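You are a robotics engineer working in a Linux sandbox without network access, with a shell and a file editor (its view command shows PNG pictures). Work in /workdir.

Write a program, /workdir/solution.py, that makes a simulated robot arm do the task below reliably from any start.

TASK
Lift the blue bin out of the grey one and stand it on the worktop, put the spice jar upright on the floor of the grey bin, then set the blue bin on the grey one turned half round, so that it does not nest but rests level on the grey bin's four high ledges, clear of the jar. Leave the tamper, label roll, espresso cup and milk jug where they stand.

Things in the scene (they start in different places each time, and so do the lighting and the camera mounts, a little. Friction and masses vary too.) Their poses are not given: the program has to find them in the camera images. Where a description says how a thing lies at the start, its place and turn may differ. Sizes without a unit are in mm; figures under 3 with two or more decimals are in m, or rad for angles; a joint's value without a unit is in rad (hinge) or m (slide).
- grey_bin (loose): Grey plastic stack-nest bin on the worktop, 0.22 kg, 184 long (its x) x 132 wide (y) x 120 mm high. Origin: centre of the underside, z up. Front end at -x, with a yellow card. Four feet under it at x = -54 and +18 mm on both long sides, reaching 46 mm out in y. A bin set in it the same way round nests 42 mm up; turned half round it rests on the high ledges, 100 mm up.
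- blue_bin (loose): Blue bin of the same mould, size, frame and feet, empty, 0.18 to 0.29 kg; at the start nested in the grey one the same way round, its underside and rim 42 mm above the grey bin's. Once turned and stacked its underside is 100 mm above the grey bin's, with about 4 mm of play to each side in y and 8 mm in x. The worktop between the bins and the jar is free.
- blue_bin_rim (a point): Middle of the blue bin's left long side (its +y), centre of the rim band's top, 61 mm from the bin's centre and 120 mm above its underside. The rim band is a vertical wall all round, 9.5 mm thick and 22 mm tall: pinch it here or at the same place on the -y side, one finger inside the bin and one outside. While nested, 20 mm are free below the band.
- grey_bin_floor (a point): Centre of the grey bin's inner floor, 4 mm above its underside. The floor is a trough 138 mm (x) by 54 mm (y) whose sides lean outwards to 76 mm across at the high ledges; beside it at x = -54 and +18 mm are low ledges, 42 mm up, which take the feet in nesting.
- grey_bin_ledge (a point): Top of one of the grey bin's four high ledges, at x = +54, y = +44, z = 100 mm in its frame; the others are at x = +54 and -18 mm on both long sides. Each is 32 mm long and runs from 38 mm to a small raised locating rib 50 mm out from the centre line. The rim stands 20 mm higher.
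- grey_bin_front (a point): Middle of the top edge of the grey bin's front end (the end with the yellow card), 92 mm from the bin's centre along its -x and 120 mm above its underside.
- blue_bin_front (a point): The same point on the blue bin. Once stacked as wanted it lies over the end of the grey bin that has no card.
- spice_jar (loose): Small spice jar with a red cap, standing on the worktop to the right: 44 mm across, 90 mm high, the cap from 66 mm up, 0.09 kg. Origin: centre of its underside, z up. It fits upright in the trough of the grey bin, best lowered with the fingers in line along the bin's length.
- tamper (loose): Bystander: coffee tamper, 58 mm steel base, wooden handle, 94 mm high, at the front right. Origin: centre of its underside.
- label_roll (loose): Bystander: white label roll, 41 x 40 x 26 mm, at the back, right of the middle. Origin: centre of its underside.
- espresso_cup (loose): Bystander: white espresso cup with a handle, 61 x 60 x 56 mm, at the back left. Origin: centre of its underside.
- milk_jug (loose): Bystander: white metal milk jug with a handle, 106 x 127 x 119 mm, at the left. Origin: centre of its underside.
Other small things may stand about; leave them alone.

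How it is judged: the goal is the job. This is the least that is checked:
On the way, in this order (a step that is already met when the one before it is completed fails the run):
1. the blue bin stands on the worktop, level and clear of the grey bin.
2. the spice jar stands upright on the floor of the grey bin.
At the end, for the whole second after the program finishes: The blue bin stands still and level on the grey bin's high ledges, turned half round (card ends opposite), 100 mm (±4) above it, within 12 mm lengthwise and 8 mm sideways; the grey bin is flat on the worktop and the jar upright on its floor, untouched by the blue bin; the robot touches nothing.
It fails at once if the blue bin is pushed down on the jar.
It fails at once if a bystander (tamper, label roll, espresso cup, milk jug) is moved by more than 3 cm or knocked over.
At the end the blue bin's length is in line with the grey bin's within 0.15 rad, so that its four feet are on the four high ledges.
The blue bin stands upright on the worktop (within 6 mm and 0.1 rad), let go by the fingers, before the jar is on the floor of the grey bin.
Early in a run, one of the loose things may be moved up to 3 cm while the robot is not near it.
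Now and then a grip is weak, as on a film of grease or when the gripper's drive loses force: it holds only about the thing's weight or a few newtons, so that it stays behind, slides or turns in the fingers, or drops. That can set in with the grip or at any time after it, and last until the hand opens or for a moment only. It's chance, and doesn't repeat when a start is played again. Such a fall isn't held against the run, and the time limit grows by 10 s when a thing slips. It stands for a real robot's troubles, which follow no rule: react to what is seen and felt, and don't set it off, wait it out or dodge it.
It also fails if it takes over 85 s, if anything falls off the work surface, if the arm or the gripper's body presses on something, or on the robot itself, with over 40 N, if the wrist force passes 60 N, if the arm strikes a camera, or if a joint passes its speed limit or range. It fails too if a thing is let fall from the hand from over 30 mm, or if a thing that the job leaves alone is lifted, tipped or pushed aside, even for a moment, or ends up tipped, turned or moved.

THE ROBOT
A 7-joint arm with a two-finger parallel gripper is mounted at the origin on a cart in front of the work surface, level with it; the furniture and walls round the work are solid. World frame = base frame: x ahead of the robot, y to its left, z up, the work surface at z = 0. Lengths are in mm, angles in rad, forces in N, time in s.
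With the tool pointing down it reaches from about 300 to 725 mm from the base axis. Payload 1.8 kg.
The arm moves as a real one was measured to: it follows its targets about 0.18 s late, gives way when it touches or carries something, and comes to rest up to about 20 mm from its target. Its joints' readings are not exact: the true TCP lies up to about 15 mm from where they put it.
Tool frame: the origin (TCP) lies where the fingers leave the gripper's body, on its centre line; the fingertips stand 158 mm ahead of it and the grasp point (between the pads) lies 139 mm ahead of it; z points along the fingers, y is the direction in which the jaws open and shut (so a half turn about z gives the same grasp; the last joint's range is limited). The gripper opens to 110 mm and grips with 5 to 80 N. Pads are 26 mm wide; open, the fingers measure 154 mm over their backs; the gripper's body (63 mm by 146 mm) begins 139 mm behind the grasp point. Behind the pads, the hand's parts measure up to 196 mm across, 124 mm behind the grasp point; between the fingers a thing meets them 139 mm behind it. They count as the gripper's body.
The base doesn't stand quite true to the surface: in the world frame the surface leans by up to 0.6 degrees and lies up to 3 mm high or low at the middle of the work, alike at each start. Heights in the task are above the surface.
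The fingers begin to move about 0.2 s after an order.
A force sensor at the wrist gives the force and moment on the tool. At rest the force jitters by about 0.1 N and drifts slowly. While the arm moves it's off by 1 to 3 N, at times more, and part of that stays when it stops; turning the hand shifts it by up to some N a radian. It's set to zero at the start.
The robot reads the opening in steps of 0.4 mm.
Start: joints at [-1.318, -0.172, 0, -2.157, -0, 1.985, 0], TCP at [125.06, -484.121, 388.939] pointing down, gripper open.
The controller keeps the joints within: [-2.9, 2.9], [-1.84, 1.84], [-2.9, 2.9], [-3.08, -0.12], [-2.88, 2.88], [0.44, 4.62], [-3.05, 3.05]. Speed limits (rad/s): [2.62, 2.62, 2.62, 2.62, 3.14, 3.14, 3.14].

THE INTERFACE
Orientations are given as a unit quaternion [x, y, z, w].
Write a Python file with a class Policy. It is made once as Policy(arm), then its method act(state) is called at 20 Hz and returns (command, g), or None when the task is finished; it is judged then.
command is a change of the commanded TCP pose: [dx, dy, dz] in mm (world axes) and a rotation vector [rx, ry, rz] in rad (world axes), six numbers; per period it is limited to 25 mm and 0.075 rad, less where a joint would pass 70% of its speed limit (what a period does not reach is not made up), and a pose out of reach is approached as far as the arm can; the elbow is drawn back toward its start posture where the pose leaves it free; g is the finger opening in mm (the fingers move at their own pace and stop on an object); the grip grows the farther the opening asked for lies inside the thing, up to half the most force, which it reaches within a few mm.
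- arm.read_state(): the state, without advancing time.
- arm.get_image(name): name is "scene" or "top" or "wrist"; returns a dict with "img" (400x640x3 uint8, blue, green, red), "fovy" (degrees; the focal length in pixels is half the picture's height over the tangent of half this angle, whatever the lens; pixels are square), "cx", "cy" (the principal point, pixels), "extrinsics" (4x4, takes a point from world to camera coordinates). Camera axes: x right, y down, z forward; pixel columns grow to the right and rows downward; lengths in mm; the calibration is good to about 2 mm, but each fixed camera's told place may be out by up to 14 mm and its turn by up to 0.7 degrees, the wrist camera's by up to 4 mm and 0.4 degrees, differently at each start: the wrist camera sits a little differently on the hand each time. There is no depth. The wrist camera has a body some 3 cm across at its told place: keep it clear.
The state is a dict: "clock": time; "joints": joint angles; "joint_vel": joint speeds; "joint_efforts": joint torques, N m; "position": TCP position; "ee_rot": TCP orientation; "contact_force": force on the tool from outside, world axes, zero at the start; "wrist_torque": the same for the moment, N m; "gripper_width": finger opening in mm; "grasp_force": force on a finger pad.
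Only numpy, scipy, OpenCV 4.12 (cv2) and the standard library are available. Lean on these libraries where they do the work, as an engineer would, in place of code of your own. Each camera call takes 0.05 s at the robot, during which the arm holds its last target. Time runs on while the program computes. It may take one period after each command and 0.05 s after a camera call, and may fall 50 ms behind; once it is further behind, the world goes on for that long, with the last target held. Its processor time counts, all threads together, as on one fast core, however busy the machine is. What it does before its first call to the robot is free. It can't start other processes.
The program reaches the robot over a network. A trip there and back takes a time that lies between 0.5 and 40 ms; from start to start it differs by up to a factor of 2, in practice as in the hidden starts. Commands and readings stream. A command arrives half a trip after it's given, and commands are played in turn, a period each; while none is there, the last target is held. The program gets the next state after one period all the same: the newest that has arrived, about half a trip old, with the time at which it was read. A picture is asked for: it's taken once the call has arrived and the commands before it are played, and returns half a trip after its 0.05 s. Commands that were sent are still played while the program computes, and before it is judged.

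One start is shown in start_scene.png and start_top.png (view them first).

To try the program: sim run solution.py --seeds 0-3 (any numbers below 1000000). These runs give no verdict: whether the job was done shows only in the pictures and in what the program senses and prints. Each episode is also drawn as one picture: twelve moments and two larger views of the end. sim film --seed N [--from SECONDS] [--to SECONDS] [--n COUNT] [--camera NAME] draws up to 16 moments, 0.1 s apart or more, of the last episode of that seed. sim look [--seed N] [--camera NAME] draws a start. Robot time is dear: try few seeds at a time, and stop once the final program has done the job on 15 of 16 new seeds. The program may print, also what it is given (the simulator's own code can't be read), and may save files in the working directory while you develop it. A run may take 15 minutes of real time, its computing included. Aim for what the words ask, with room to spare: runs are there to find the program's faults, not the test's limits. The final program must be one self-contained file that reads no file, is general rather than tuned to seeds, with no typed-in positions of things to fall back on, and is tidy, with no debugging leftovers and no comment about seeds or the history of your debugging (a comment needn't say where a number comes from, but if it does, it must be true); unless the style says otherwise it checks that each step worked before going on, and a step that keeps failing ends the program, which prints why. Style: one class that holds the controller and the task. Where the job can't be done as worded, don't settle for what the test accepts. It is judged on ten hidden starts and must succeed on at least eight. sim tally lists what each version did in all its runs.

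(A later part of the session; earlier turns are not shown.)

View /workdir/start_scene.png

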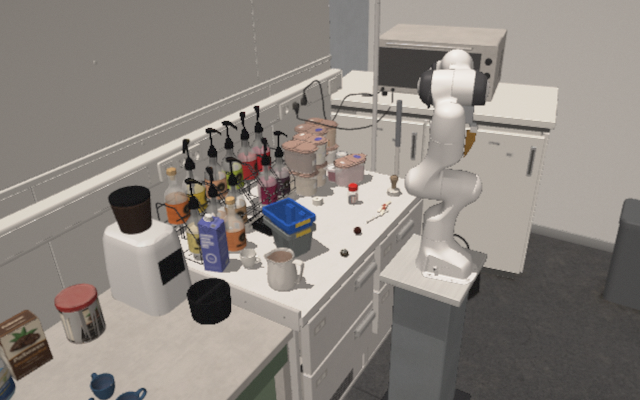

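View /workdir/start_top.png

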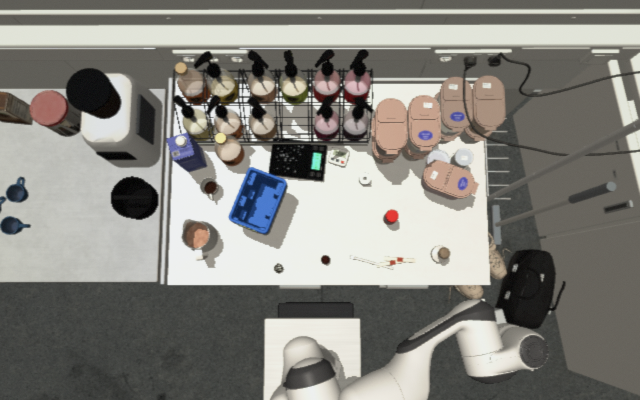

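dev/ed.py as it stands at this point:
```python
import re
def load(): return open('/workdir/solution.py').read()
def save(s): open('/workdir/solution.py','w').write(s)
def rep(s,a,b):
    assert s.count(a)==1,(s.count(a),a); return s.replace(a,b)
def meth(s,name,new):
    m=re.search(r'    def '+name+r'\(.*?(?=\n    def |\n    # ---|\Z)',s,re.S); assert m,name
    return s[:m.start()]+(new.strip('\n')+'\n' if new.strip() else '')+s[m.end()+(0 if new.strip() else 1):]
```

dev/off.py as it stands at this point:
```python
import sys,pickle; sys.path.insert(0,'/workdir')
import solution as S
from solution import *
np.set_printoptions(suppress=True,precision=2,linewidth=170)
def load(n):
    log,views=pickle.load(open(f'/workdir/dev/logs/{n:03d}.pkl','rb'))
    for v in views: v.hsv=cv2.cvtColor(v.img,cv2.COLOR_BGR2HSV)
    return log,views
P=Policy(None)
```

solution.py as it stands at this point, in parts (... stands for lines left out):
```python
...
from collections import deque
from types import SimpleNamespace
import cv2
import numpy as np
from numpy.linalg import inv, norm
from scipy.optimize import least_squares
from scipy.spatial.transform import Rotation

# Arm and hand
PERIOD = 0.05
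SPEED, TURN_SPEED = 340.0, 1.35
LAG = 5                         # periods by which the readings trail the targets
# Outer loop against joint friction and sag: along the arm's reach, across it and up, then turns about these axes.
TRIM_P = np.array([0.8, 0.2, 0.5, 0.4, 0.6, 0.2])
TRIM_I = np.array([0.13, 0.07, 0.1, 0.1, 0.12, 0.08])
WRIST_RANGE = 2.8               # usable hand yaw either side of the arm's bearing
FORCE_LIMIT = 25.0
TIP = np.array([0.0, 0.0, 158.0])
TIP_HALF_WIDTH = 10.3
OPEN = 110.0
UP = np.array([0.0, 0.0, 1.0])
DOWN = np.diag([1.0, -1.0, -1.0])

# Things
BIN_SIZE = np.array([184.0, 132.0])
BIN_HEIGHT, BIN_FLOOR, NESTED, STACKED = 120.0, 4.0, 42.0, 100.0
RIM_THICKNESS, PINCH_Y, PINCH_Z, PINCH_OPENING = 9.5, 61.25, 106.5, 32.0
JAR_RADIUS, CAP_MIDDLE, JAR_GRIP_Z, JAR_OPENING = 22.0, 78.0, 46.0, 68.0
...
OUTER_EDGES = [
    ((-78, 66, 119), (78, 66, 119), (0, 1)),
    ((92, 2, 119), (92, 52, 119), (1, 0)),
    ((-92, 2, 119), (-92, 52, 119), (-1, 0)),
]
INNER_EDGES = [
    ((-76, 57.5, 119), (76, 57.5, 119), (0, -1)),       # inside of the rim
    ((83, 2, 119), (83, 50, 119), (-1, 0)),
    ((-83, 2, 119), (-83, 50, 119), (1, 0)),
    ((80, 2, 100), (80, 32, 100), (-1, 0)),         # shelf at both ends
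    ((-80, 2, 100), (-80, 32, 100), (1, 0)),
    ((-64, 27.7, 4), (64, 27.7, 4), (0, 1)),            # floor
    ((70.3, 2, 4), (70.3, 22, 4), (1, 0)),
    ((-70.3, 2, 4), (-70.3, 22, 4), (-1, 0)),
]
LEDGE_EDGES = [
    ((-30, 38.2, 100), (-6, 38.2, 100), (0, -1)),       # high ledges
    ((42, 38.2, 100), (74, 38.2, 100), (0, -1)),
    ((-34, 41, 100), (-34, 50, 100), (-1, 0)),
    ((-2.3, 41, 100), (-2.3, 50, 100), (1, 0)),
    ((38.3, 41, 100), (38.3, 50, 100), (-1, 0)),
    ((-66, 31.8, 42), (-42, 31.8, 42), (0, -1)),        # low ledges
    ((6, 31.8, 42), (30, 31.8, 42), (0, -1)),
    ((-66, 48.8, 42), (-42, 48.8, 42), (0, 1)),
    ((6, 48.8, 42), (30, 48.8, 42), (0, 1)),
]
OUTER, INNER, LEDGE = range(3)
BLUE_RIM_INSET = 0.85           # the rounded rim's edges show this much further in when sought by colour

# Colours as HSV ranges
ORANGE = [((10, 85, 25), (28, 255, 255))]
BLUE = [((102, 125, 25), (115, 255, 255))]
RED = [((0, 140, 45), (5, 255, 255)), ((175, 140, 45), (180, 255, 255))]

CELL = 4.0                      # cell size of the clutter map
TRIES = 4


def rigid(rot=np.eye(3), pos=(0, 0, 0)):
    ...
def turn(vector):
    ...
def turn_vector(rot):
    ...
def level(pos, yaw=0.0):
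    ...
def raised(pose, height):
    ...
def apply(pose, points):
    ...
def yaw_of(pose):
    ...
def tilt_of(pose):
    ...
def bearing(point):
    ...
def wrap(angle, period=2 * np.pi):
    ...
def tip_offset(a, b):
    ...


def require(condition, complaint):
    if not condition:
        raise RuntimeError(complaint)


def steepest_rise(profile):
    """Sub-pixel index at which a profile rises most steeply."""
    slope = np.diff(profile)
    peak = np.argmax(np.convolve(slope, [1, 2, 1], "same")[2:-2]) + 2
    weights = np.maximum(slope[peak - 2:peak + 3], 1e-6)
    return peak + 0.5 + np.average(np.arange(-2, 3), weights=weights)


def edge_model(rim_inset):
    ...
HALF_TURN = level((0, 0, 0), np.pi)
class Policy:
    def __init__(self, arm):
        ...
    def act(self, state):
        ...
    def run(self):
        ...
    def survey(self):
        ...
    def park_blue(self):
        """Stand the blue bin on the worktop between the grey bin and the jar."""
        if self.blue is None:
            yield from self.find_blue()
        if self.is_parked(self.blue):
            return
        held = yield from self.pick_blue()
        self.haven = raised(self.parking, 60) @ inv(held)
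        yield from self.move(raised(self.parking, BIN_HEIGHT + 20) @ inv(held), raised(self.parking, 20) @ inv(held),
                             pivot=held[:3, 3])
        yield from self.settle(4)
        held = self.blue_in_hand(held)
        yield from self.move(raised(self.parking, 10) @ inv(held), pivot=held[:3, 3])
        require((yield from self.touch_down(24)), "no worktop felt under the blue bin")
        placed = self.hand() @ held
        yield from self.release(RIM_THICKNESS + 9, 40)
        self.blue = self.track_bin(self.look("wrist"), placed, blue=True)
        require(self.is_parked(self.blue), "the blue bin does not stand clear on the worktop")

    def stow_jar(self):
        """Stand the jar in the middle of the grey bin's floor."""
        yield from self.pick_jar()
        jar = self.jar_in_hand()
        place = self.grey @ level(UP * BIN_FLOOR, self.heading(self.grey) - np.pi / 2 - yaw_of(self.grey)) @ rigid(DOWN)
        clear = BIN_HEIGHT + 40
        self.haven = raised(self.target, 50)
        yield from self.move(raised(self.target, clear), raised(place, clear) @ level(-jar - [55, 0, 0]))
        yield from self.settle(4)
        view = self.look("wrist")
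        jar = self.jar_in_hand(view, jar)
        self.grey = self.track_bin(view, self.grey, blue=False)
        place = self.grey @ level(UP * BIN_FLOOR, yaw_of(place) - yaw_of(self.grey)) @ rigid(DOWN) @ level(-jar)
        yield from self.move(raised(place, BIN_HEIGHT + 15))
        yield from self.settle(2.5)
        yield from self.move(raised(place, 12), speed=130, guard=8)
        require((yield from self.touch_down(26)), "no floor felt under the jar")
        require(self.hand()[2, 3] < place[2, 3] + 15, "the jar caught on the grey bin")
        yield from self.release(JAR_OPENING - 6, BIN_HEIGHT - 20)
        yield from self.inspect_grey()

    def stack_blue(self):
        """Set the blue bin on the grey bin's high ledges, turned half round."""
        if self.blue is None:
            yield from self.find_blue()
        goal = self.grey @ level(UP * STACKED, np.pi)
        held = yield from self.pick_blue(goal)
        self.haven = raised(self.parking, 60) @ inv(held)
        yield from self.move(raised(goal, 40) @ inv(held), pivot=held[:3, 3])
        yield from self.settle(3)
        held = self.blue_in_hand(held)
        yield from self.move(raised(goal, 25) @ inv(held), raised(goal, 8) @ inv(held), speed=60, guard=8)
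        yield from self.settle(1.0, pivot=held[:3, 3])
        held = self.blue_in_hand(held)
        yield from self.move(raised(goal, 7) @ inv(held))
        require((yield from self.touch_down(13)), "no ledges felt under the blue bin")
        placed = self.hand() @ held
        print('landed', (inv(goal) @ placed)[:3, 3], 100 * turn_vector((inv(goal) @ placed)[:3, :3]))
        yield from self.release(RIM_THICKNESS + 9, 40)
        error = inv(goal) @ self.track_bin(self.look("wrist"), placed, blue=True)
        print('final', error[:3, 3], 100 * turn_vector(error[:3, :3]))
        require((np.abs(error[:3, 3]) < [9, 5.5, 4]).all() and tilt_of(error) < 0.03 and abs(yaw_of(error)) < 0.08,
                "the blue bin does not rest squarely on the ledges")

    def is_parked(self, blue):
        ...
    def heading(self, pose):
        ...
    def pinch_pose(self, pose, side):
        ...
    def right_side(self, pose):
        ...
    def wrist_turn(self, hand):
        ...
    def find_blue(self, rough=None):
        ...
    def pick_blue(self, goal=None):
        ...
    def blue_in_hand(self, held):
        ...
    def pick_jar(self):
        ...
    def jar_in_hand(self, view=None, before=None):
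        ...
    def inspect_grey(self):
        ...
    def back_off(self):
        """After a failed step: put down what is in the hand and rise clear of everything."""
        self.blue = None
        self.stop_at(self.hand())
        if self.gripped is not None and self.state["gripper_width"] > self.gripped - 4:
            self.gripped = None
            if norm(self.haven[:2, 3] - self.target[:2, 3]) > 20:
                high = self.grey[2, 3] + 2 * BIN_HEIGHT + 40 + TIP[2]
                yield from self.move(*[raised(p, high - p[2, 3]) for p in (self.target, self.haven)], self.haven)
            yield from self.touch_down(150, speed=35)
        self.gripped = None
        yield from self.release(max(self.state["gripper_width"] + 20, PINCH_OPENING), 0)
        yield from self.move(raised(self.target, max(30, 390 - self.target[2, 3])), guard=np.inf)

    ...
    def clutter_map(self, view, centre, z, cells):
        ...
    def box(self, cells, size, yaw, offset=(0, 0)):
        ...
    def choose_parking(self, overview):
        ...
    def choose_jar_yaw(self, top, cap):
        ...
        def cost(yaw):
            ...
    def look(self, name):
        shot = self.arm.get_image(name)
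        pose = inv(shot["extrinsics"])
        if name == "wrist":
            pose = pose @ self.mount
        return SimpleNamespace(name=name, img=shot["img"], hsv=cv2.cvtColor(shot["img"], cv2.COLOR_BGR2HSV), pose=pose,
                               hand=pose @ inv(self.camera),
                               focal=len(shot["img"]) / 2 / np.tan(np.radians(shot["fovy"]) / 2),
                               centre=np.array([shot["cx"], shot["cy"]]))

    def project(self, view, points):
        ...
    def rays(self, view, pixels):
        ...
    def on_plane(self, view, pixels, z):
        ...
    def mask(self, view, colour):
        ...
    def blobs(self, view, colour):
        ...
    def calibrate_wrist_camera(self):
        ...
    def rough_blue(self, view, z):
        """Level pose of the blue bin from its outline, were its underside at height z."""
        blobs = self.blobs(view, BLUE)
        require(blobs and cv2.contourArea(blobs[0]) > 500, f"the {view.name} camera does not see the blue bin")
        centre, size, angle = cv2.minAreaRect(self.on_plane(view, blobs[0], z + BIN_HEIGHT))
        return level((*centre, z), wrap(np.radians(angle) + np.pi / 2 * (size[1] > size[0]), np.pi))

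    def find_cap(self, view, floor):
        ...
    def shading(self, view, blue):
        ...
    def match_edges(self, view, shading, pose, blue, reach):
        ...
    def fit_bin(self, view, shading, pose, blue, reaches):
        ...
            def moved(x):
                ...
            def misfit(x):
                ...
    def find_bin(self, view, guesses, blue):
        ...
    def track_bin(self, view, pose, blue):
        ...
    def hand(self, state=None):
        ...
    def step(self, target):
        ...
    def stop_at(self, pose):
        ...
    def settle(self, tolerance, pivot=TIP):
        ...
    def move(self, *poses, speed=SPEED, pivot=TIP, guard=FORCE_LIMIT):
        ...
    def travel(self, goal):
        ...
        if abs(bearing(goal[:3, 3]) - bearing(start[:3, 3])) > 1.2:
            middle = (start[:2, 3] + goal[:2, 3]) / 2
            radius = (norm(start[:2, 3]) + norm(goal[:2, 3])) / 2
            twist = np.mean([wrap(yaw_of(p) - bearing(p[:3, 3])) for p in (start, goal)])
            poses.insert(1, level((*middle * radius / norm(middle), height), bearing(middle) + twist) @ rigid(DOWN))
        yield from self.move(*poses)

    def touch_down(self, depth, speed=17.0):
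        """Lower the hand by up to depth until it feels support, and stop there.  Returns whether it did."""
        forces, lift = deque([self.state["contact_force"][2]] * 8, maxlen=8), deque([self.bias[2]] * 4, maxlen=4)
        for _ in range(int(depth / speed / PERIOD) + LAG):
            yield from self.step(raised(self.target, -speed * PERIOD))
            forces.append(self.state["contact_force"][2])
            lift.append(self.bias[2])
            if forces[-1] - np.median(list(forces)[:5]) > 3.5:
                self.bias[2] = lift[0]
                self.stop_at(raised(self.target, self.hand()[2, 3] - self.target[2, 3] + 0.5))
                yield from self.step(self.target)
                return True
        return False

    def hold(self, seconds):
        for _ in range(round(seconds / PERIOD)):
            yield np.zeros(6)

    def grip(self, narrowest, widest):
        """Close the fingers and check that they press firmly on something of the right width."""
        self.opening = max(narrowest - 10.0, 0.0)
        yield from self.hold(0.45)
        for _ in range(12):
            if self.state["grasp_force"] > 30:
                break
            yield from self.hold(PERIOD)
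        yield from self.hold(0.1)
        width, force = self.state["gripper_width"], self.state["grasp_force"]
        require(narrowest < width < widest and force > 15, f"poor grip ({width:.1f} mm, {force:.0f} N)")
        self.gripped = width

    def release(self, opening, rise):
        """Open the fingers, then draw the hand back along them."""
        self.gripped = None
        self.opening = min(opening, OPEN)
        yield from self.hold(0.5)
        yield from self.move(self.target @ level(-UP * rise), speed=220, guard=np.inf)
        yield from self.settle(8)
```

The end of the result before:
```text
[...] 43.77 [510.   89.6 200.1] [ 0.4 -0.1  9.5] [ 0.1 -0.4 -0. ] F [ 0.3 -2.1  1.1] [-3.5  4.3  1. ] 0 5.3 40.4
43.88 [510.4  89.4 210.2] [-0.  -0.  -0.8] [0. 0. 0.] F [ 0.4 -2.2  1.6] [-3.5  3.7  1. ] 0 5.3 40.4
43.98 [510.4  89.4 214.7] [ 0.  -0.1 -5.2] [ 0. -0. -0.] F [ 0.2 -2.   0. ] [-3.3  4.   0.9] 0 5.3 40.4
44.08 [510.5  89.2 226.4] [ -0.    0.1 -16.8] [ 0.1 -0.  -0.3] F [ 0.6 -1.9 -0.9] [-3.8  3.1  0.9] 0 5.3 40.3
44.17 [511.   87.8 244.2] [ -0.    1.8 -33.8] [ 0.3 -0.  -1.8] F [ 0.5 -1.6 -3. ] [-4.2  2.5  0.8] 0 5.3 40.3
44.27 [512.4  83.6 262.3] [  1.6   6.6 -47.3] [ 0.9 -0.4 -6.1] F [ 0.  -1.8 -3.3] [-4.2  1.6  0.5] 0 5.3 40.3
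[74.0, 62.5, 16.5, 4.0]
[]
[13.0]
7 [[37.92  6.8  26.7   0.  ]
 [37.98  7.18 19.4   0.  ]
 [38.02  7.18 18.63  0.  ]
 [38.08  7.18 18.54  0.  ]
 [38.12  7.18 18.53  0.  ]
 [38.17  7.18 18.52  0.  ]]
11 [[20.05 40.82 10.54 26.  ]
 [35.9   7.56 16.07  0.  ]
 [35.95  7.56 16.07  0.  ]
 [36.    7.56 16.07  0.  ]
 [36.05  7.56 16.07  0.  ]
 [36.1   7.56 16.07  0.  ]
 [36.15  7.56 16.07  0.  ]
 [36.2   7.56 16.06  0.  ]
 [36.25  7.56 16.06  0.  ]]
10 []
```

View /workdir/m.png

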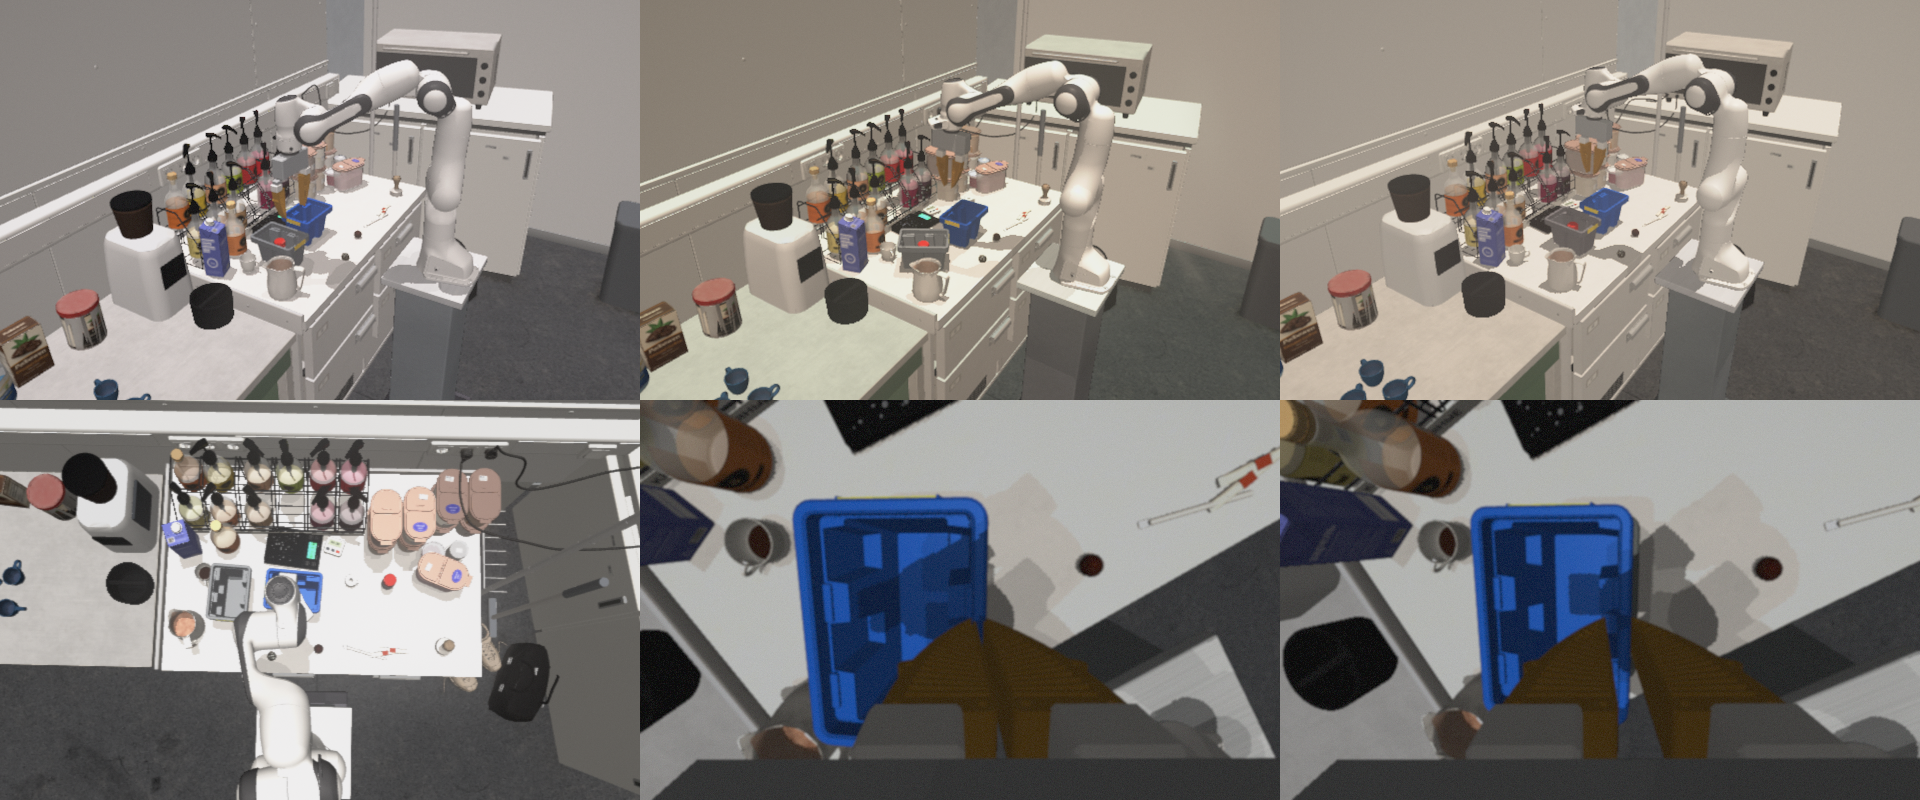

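```bash
cd /workdir; python3 - <<'E'
import sys; sys.path.insert(0,'dev')
from off import *
ims=[]
for n in (5,9,6,8):
    log,V=load(n)
    t=[l[0]['clock'] for l in log if l[3]==26]
    for v in V:
        if v.name=='wrist' and t[0]<v.t<t[-1]:
            im=v.img[150:330,250:430].copy(); m=P.mask(v,RED)[150:330,250:430]
            im=cv2.resize(im,None,fx=2.5,fy=2.5); cs=cv2.findContours(cv2.resize(m,None,fx=2.5,fy=2.5,interpolation=0),0,1)[0]; cv2.drawContours(im,cs,-1,(0,255,0),1); ims.append(im)
cv2.imwrite('m.png',np.vstack([np.hstack(ims[:4]),np.hstack(ims[4:8])]))
for n in range(4,12):
    log,V=load(n)
    for name in ('top','scene','wrist'):
        vs=[v for v in V if v.name==name]
        if vs: print(n,name,[np.percentile(v.img.reshape(-1,3),[.3,97],axis=0).astype(int).ravel().tolist() for v in vs[:1]+vs[5:7]])
E
```

View /workdir/m.png

```text
4 top [[7, 7, 7, 240, 240, 238]]
4 wrist [[15, 27, 28, 227, 223, 220], [14, 17, 15, 196, 189, 185], [8, 13, 9, 168, 163, 159]]
5 top [[7, 7, 8, 242, 240, 238]]
5 wrist [[10, 22, 24, 238, 234, 229], [8, 9, 8, 226, 223, 217], [8, 9, 10, 159, 154, 148]]
6 top [[20, 20, 20, 238, 238, 239]]
6 scene [[23, 23, 24, 230, 231, 235]]
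6 wrist [[9, 22, 22, 217, 217, 214], [8, 8, 8, 189, 188, 185], [8, 9, 9, 136, 136, 133]]
7 top [[6, 6, 7, 239, 240, 240]]
7 wrist [[8, 20, 22, 225, 223, 223], [8, 8, 8, 220, 222, 221], [9, 12, 9, 152, 154, 153]]
8 top [[7, 7, 8, 244, 240, 237]]
8 scene [[38, 45, 49, 221, 233, 237]]
8 wrist [[10, 22, 25, 239, 233, 229], [8, 9, 8, 222, 222, 217], [8, 9, 9, 147, 148, 144]]
9 top [[7, 7, 7, 239, 240, 239]]
9 scene [[17, 16, 17, 227, 233, 235]]
9 wrist [[16, 32, 33, 227, 225, 222], [15, 15, 14, 198, 200, 196], [9, 20, 11, 138, 139, 137]]
10 top [[8, 8, 8, 232, 239, 243]]
10 wrist [[14, 25, 29, 220, 225, 230], [8, 8, 8, 195, 203, 211], [8, 11, 9, 127, 132, 137]]
11 top [[21, 22, 24, 230, 239, 244]]
11 scene [[47, 55, 57, 212, 224, 232]]
11 wrist [[10, 20, 22, 197, 214, 220], [8, 8, 8, 160, 174, 181], [8, 9, 9, 118, 129, 135]]
```

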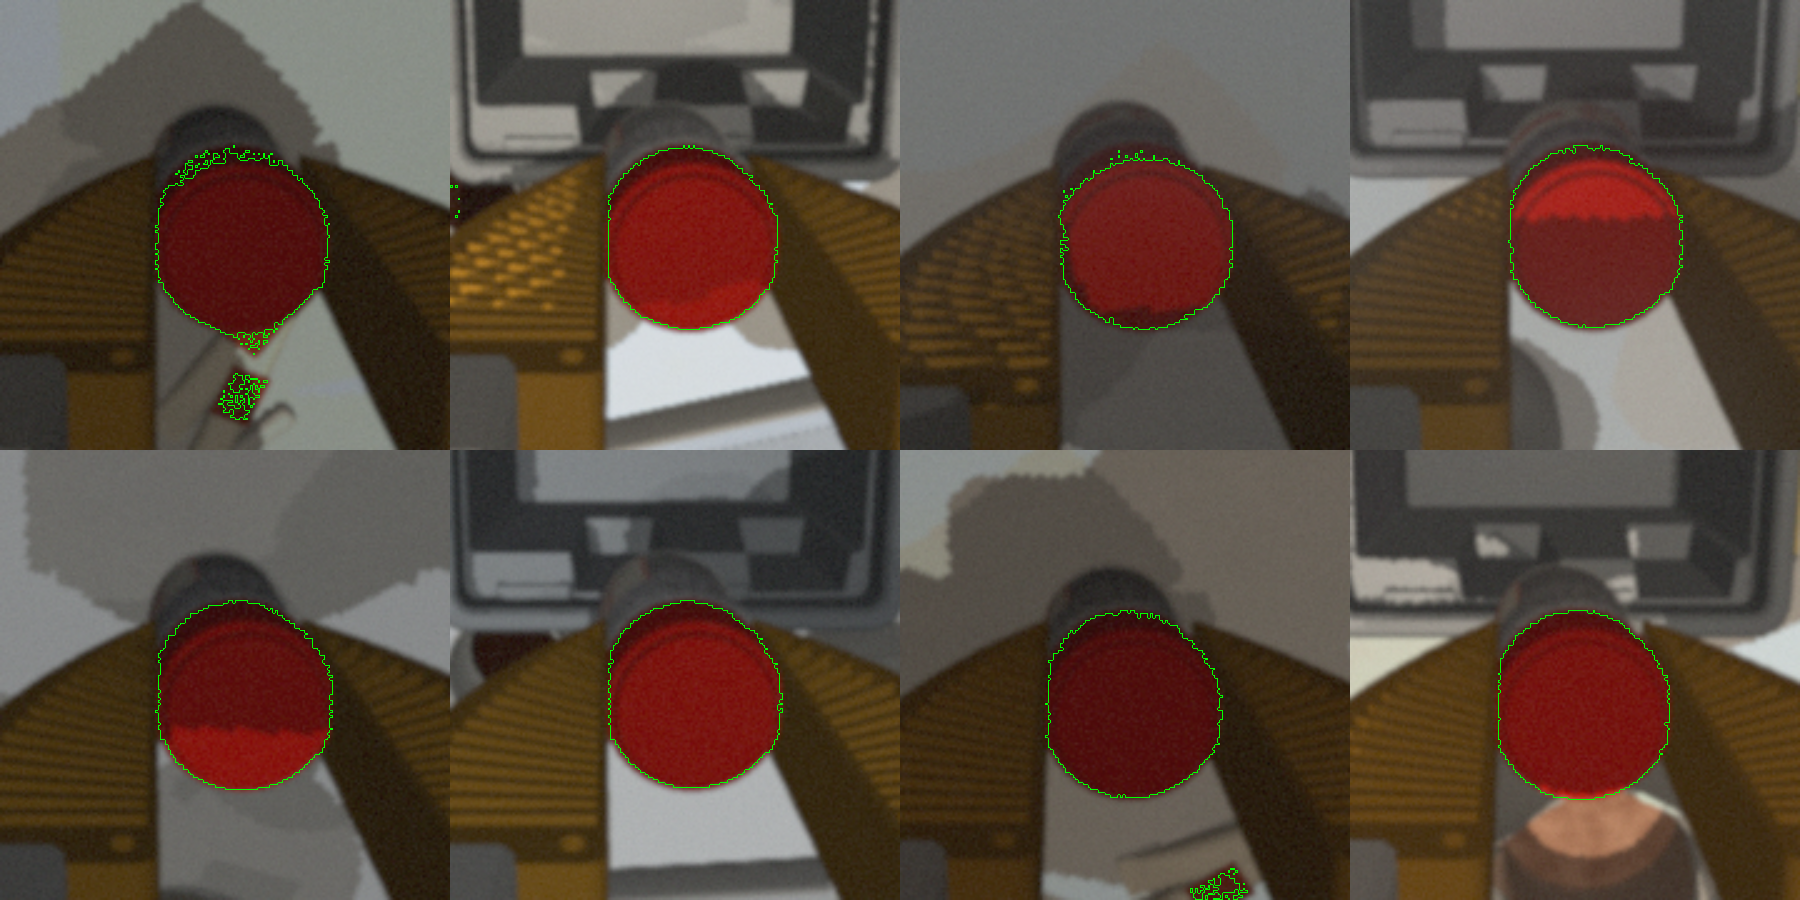

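```bash
cd /workdir; cat > dev/p3.py <<'E'
from ed import *
s=load()
s=rep(s,'hsv=cv2.cvtColor(shot["img"], cv2.COLOR_BGR2HSV)','hsv=clean_hsv(shot["img"])')
s=rep(s,"def steepest_rise(",'''def clean_hsv(img):
    """HSV picture with the noise, the veil of glare and the light's tint taken out."""
    img = cv2.GaussianBlur(img, (3, 3), 0)
    dark, white = np.percentile(img[::4, ::4].reshape(-1, 3), [0.3, 97], axis=0)
    black = 0.8 * dark.min()
    table = (np.arange(256)[:, None, None] - black) * 230 / (white - black)
    return cv2.cvtColor(cv2.LUT(img, np.clip(table, 0, 255).astype(np.uint8)), cv2.COLOR_BGR2HSV)


def steepest_rise(''')
s=rep(s,"BLUE = [((102, 125, 25), (115, 255, 255))]","BLUE = [((100, 100, 15), (115, 255, 255))]")
s=rep(s,"RED = [((0, 140, 45), (5, 255, 255)), ((175, 140, 45), (180, 255, 255))]","RED = [((0, 105, 30), (5, 255, 255)), ((174, 105, 30), (180, 255, 255))]")
s=rep(s,"0.4, 0.6, 0.2])","0.4, 0.6, 0.3])")
s=rep(s,"0.1, 0.12, 0.08])","0.1, 0.12, 0.12])")
s=meth(s,'touch_down','''
    def touch_down(self, depth, speed=17.0):
        """Lower the hand by up to depth until it feels support, and stop there.  Returns whether it did."""
        lowest = self.target[2, 3] - depth
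        forces, lift = deque([self.state["contact_force"][2]] * 4, maxlen=24), deque([self.bias[2]], maxlen=8)
        while self.hand()[2, 3] > lowest and self.target[2, 3] > lowest - 15:
            yield from self.step(raised(self.target, -speed * PERIOD))
            forces.append(self.state["contact_force"][2])
            lift.append(self.bias[2])
            if forces[-1] - np.median(forces) > 3.0:
                self.bias[2] = lift[0]
                self.stop_at(raised(self.target, self.hand()[2, 3] - self.target[2, 3] + 0.5))
                yield from self.step(self.target)
                return True
        return False
''')
s=meth(s,'grip','''
    def grip(self, narrowest, widest):
        """Close the fingers until they press firmly on something of the right width."""
        opening = self.opening
        for _ in range(3):
            self.opening = max(narrowest - 10.0, 0.0)
            yield from self.hold(0.45)
            for _ in range(6):
                if self.state["grasp_force"] < FIRM:
                    yield from self.hold(PERIOD)
            yield from self.hold(0.1)
            width, force = self.state["gripper_width"], self.state["grasp_force"]
            require(narrowest < width < widest, f"the fingers closed to {width:.1f} mm")
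            if force >= FIRM:
                self.gripped = width
                return
            print('weak', force)
            self.opening = opening
            yield from self.hold(0.5)
        raise RuntimeError("the grip stays weak")
''')
s=rep(s,"FORCE_LIMIT = 25.0","FORCE_LIMIT = 25.0\nFIRM = 30.0                     # pad force of a sound grip")
s=rep(s,'''        self.blue = None
        self.stop_at(self.hand())''','''        self.stop_at(self.hand())''')
s=rep(s,"touch_down(13)","touch_down(12)")
s=rep(s,"cv2.contourArea(blobs[0]) > 500","cv2.contourArea(blobs[0]) > 300")
save(s)
E
(cd dev; python3 p3.py; sed -i 's/v.hsv=cv2.cvtColor(v.img,cv2.COLOR_BGR2HSV)/v.hsv=clean_hsv(v.img)/' off.py)
python3 - <<'E'
import sys; sys.path.insert(0,'/workdir/dev')
from off import *
def ov(v):
    im=v.img.copy()
    for c,col in ((RED,(0,255,0)),(BLUE,(0,255,255))): cv2.drawContours(im,P.blobs(v,c),-1,col,1)
    return im
ims=[]
for n in (6,8,11):
    log,V=load(n); ims.append(ov([v for v in V if v.name=='scene'][0]))
for n in (6,11,10): log,V=load(n); ims.append(ov(V[3]))
for n in (5,9,10):
    log,V=load(n); i=[i for i,v in enumerate(V) if v.name=='top'][-1]; ims+=[ov(V[i+1]),ov(V[i+2]),ov(V[2])]
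cv2.imwrite('/workdir/m.png',np.vstack([np.hstack(ims[i:i+3]) for i in range(0,15,3)]))
E
```

View /workdir/m.png

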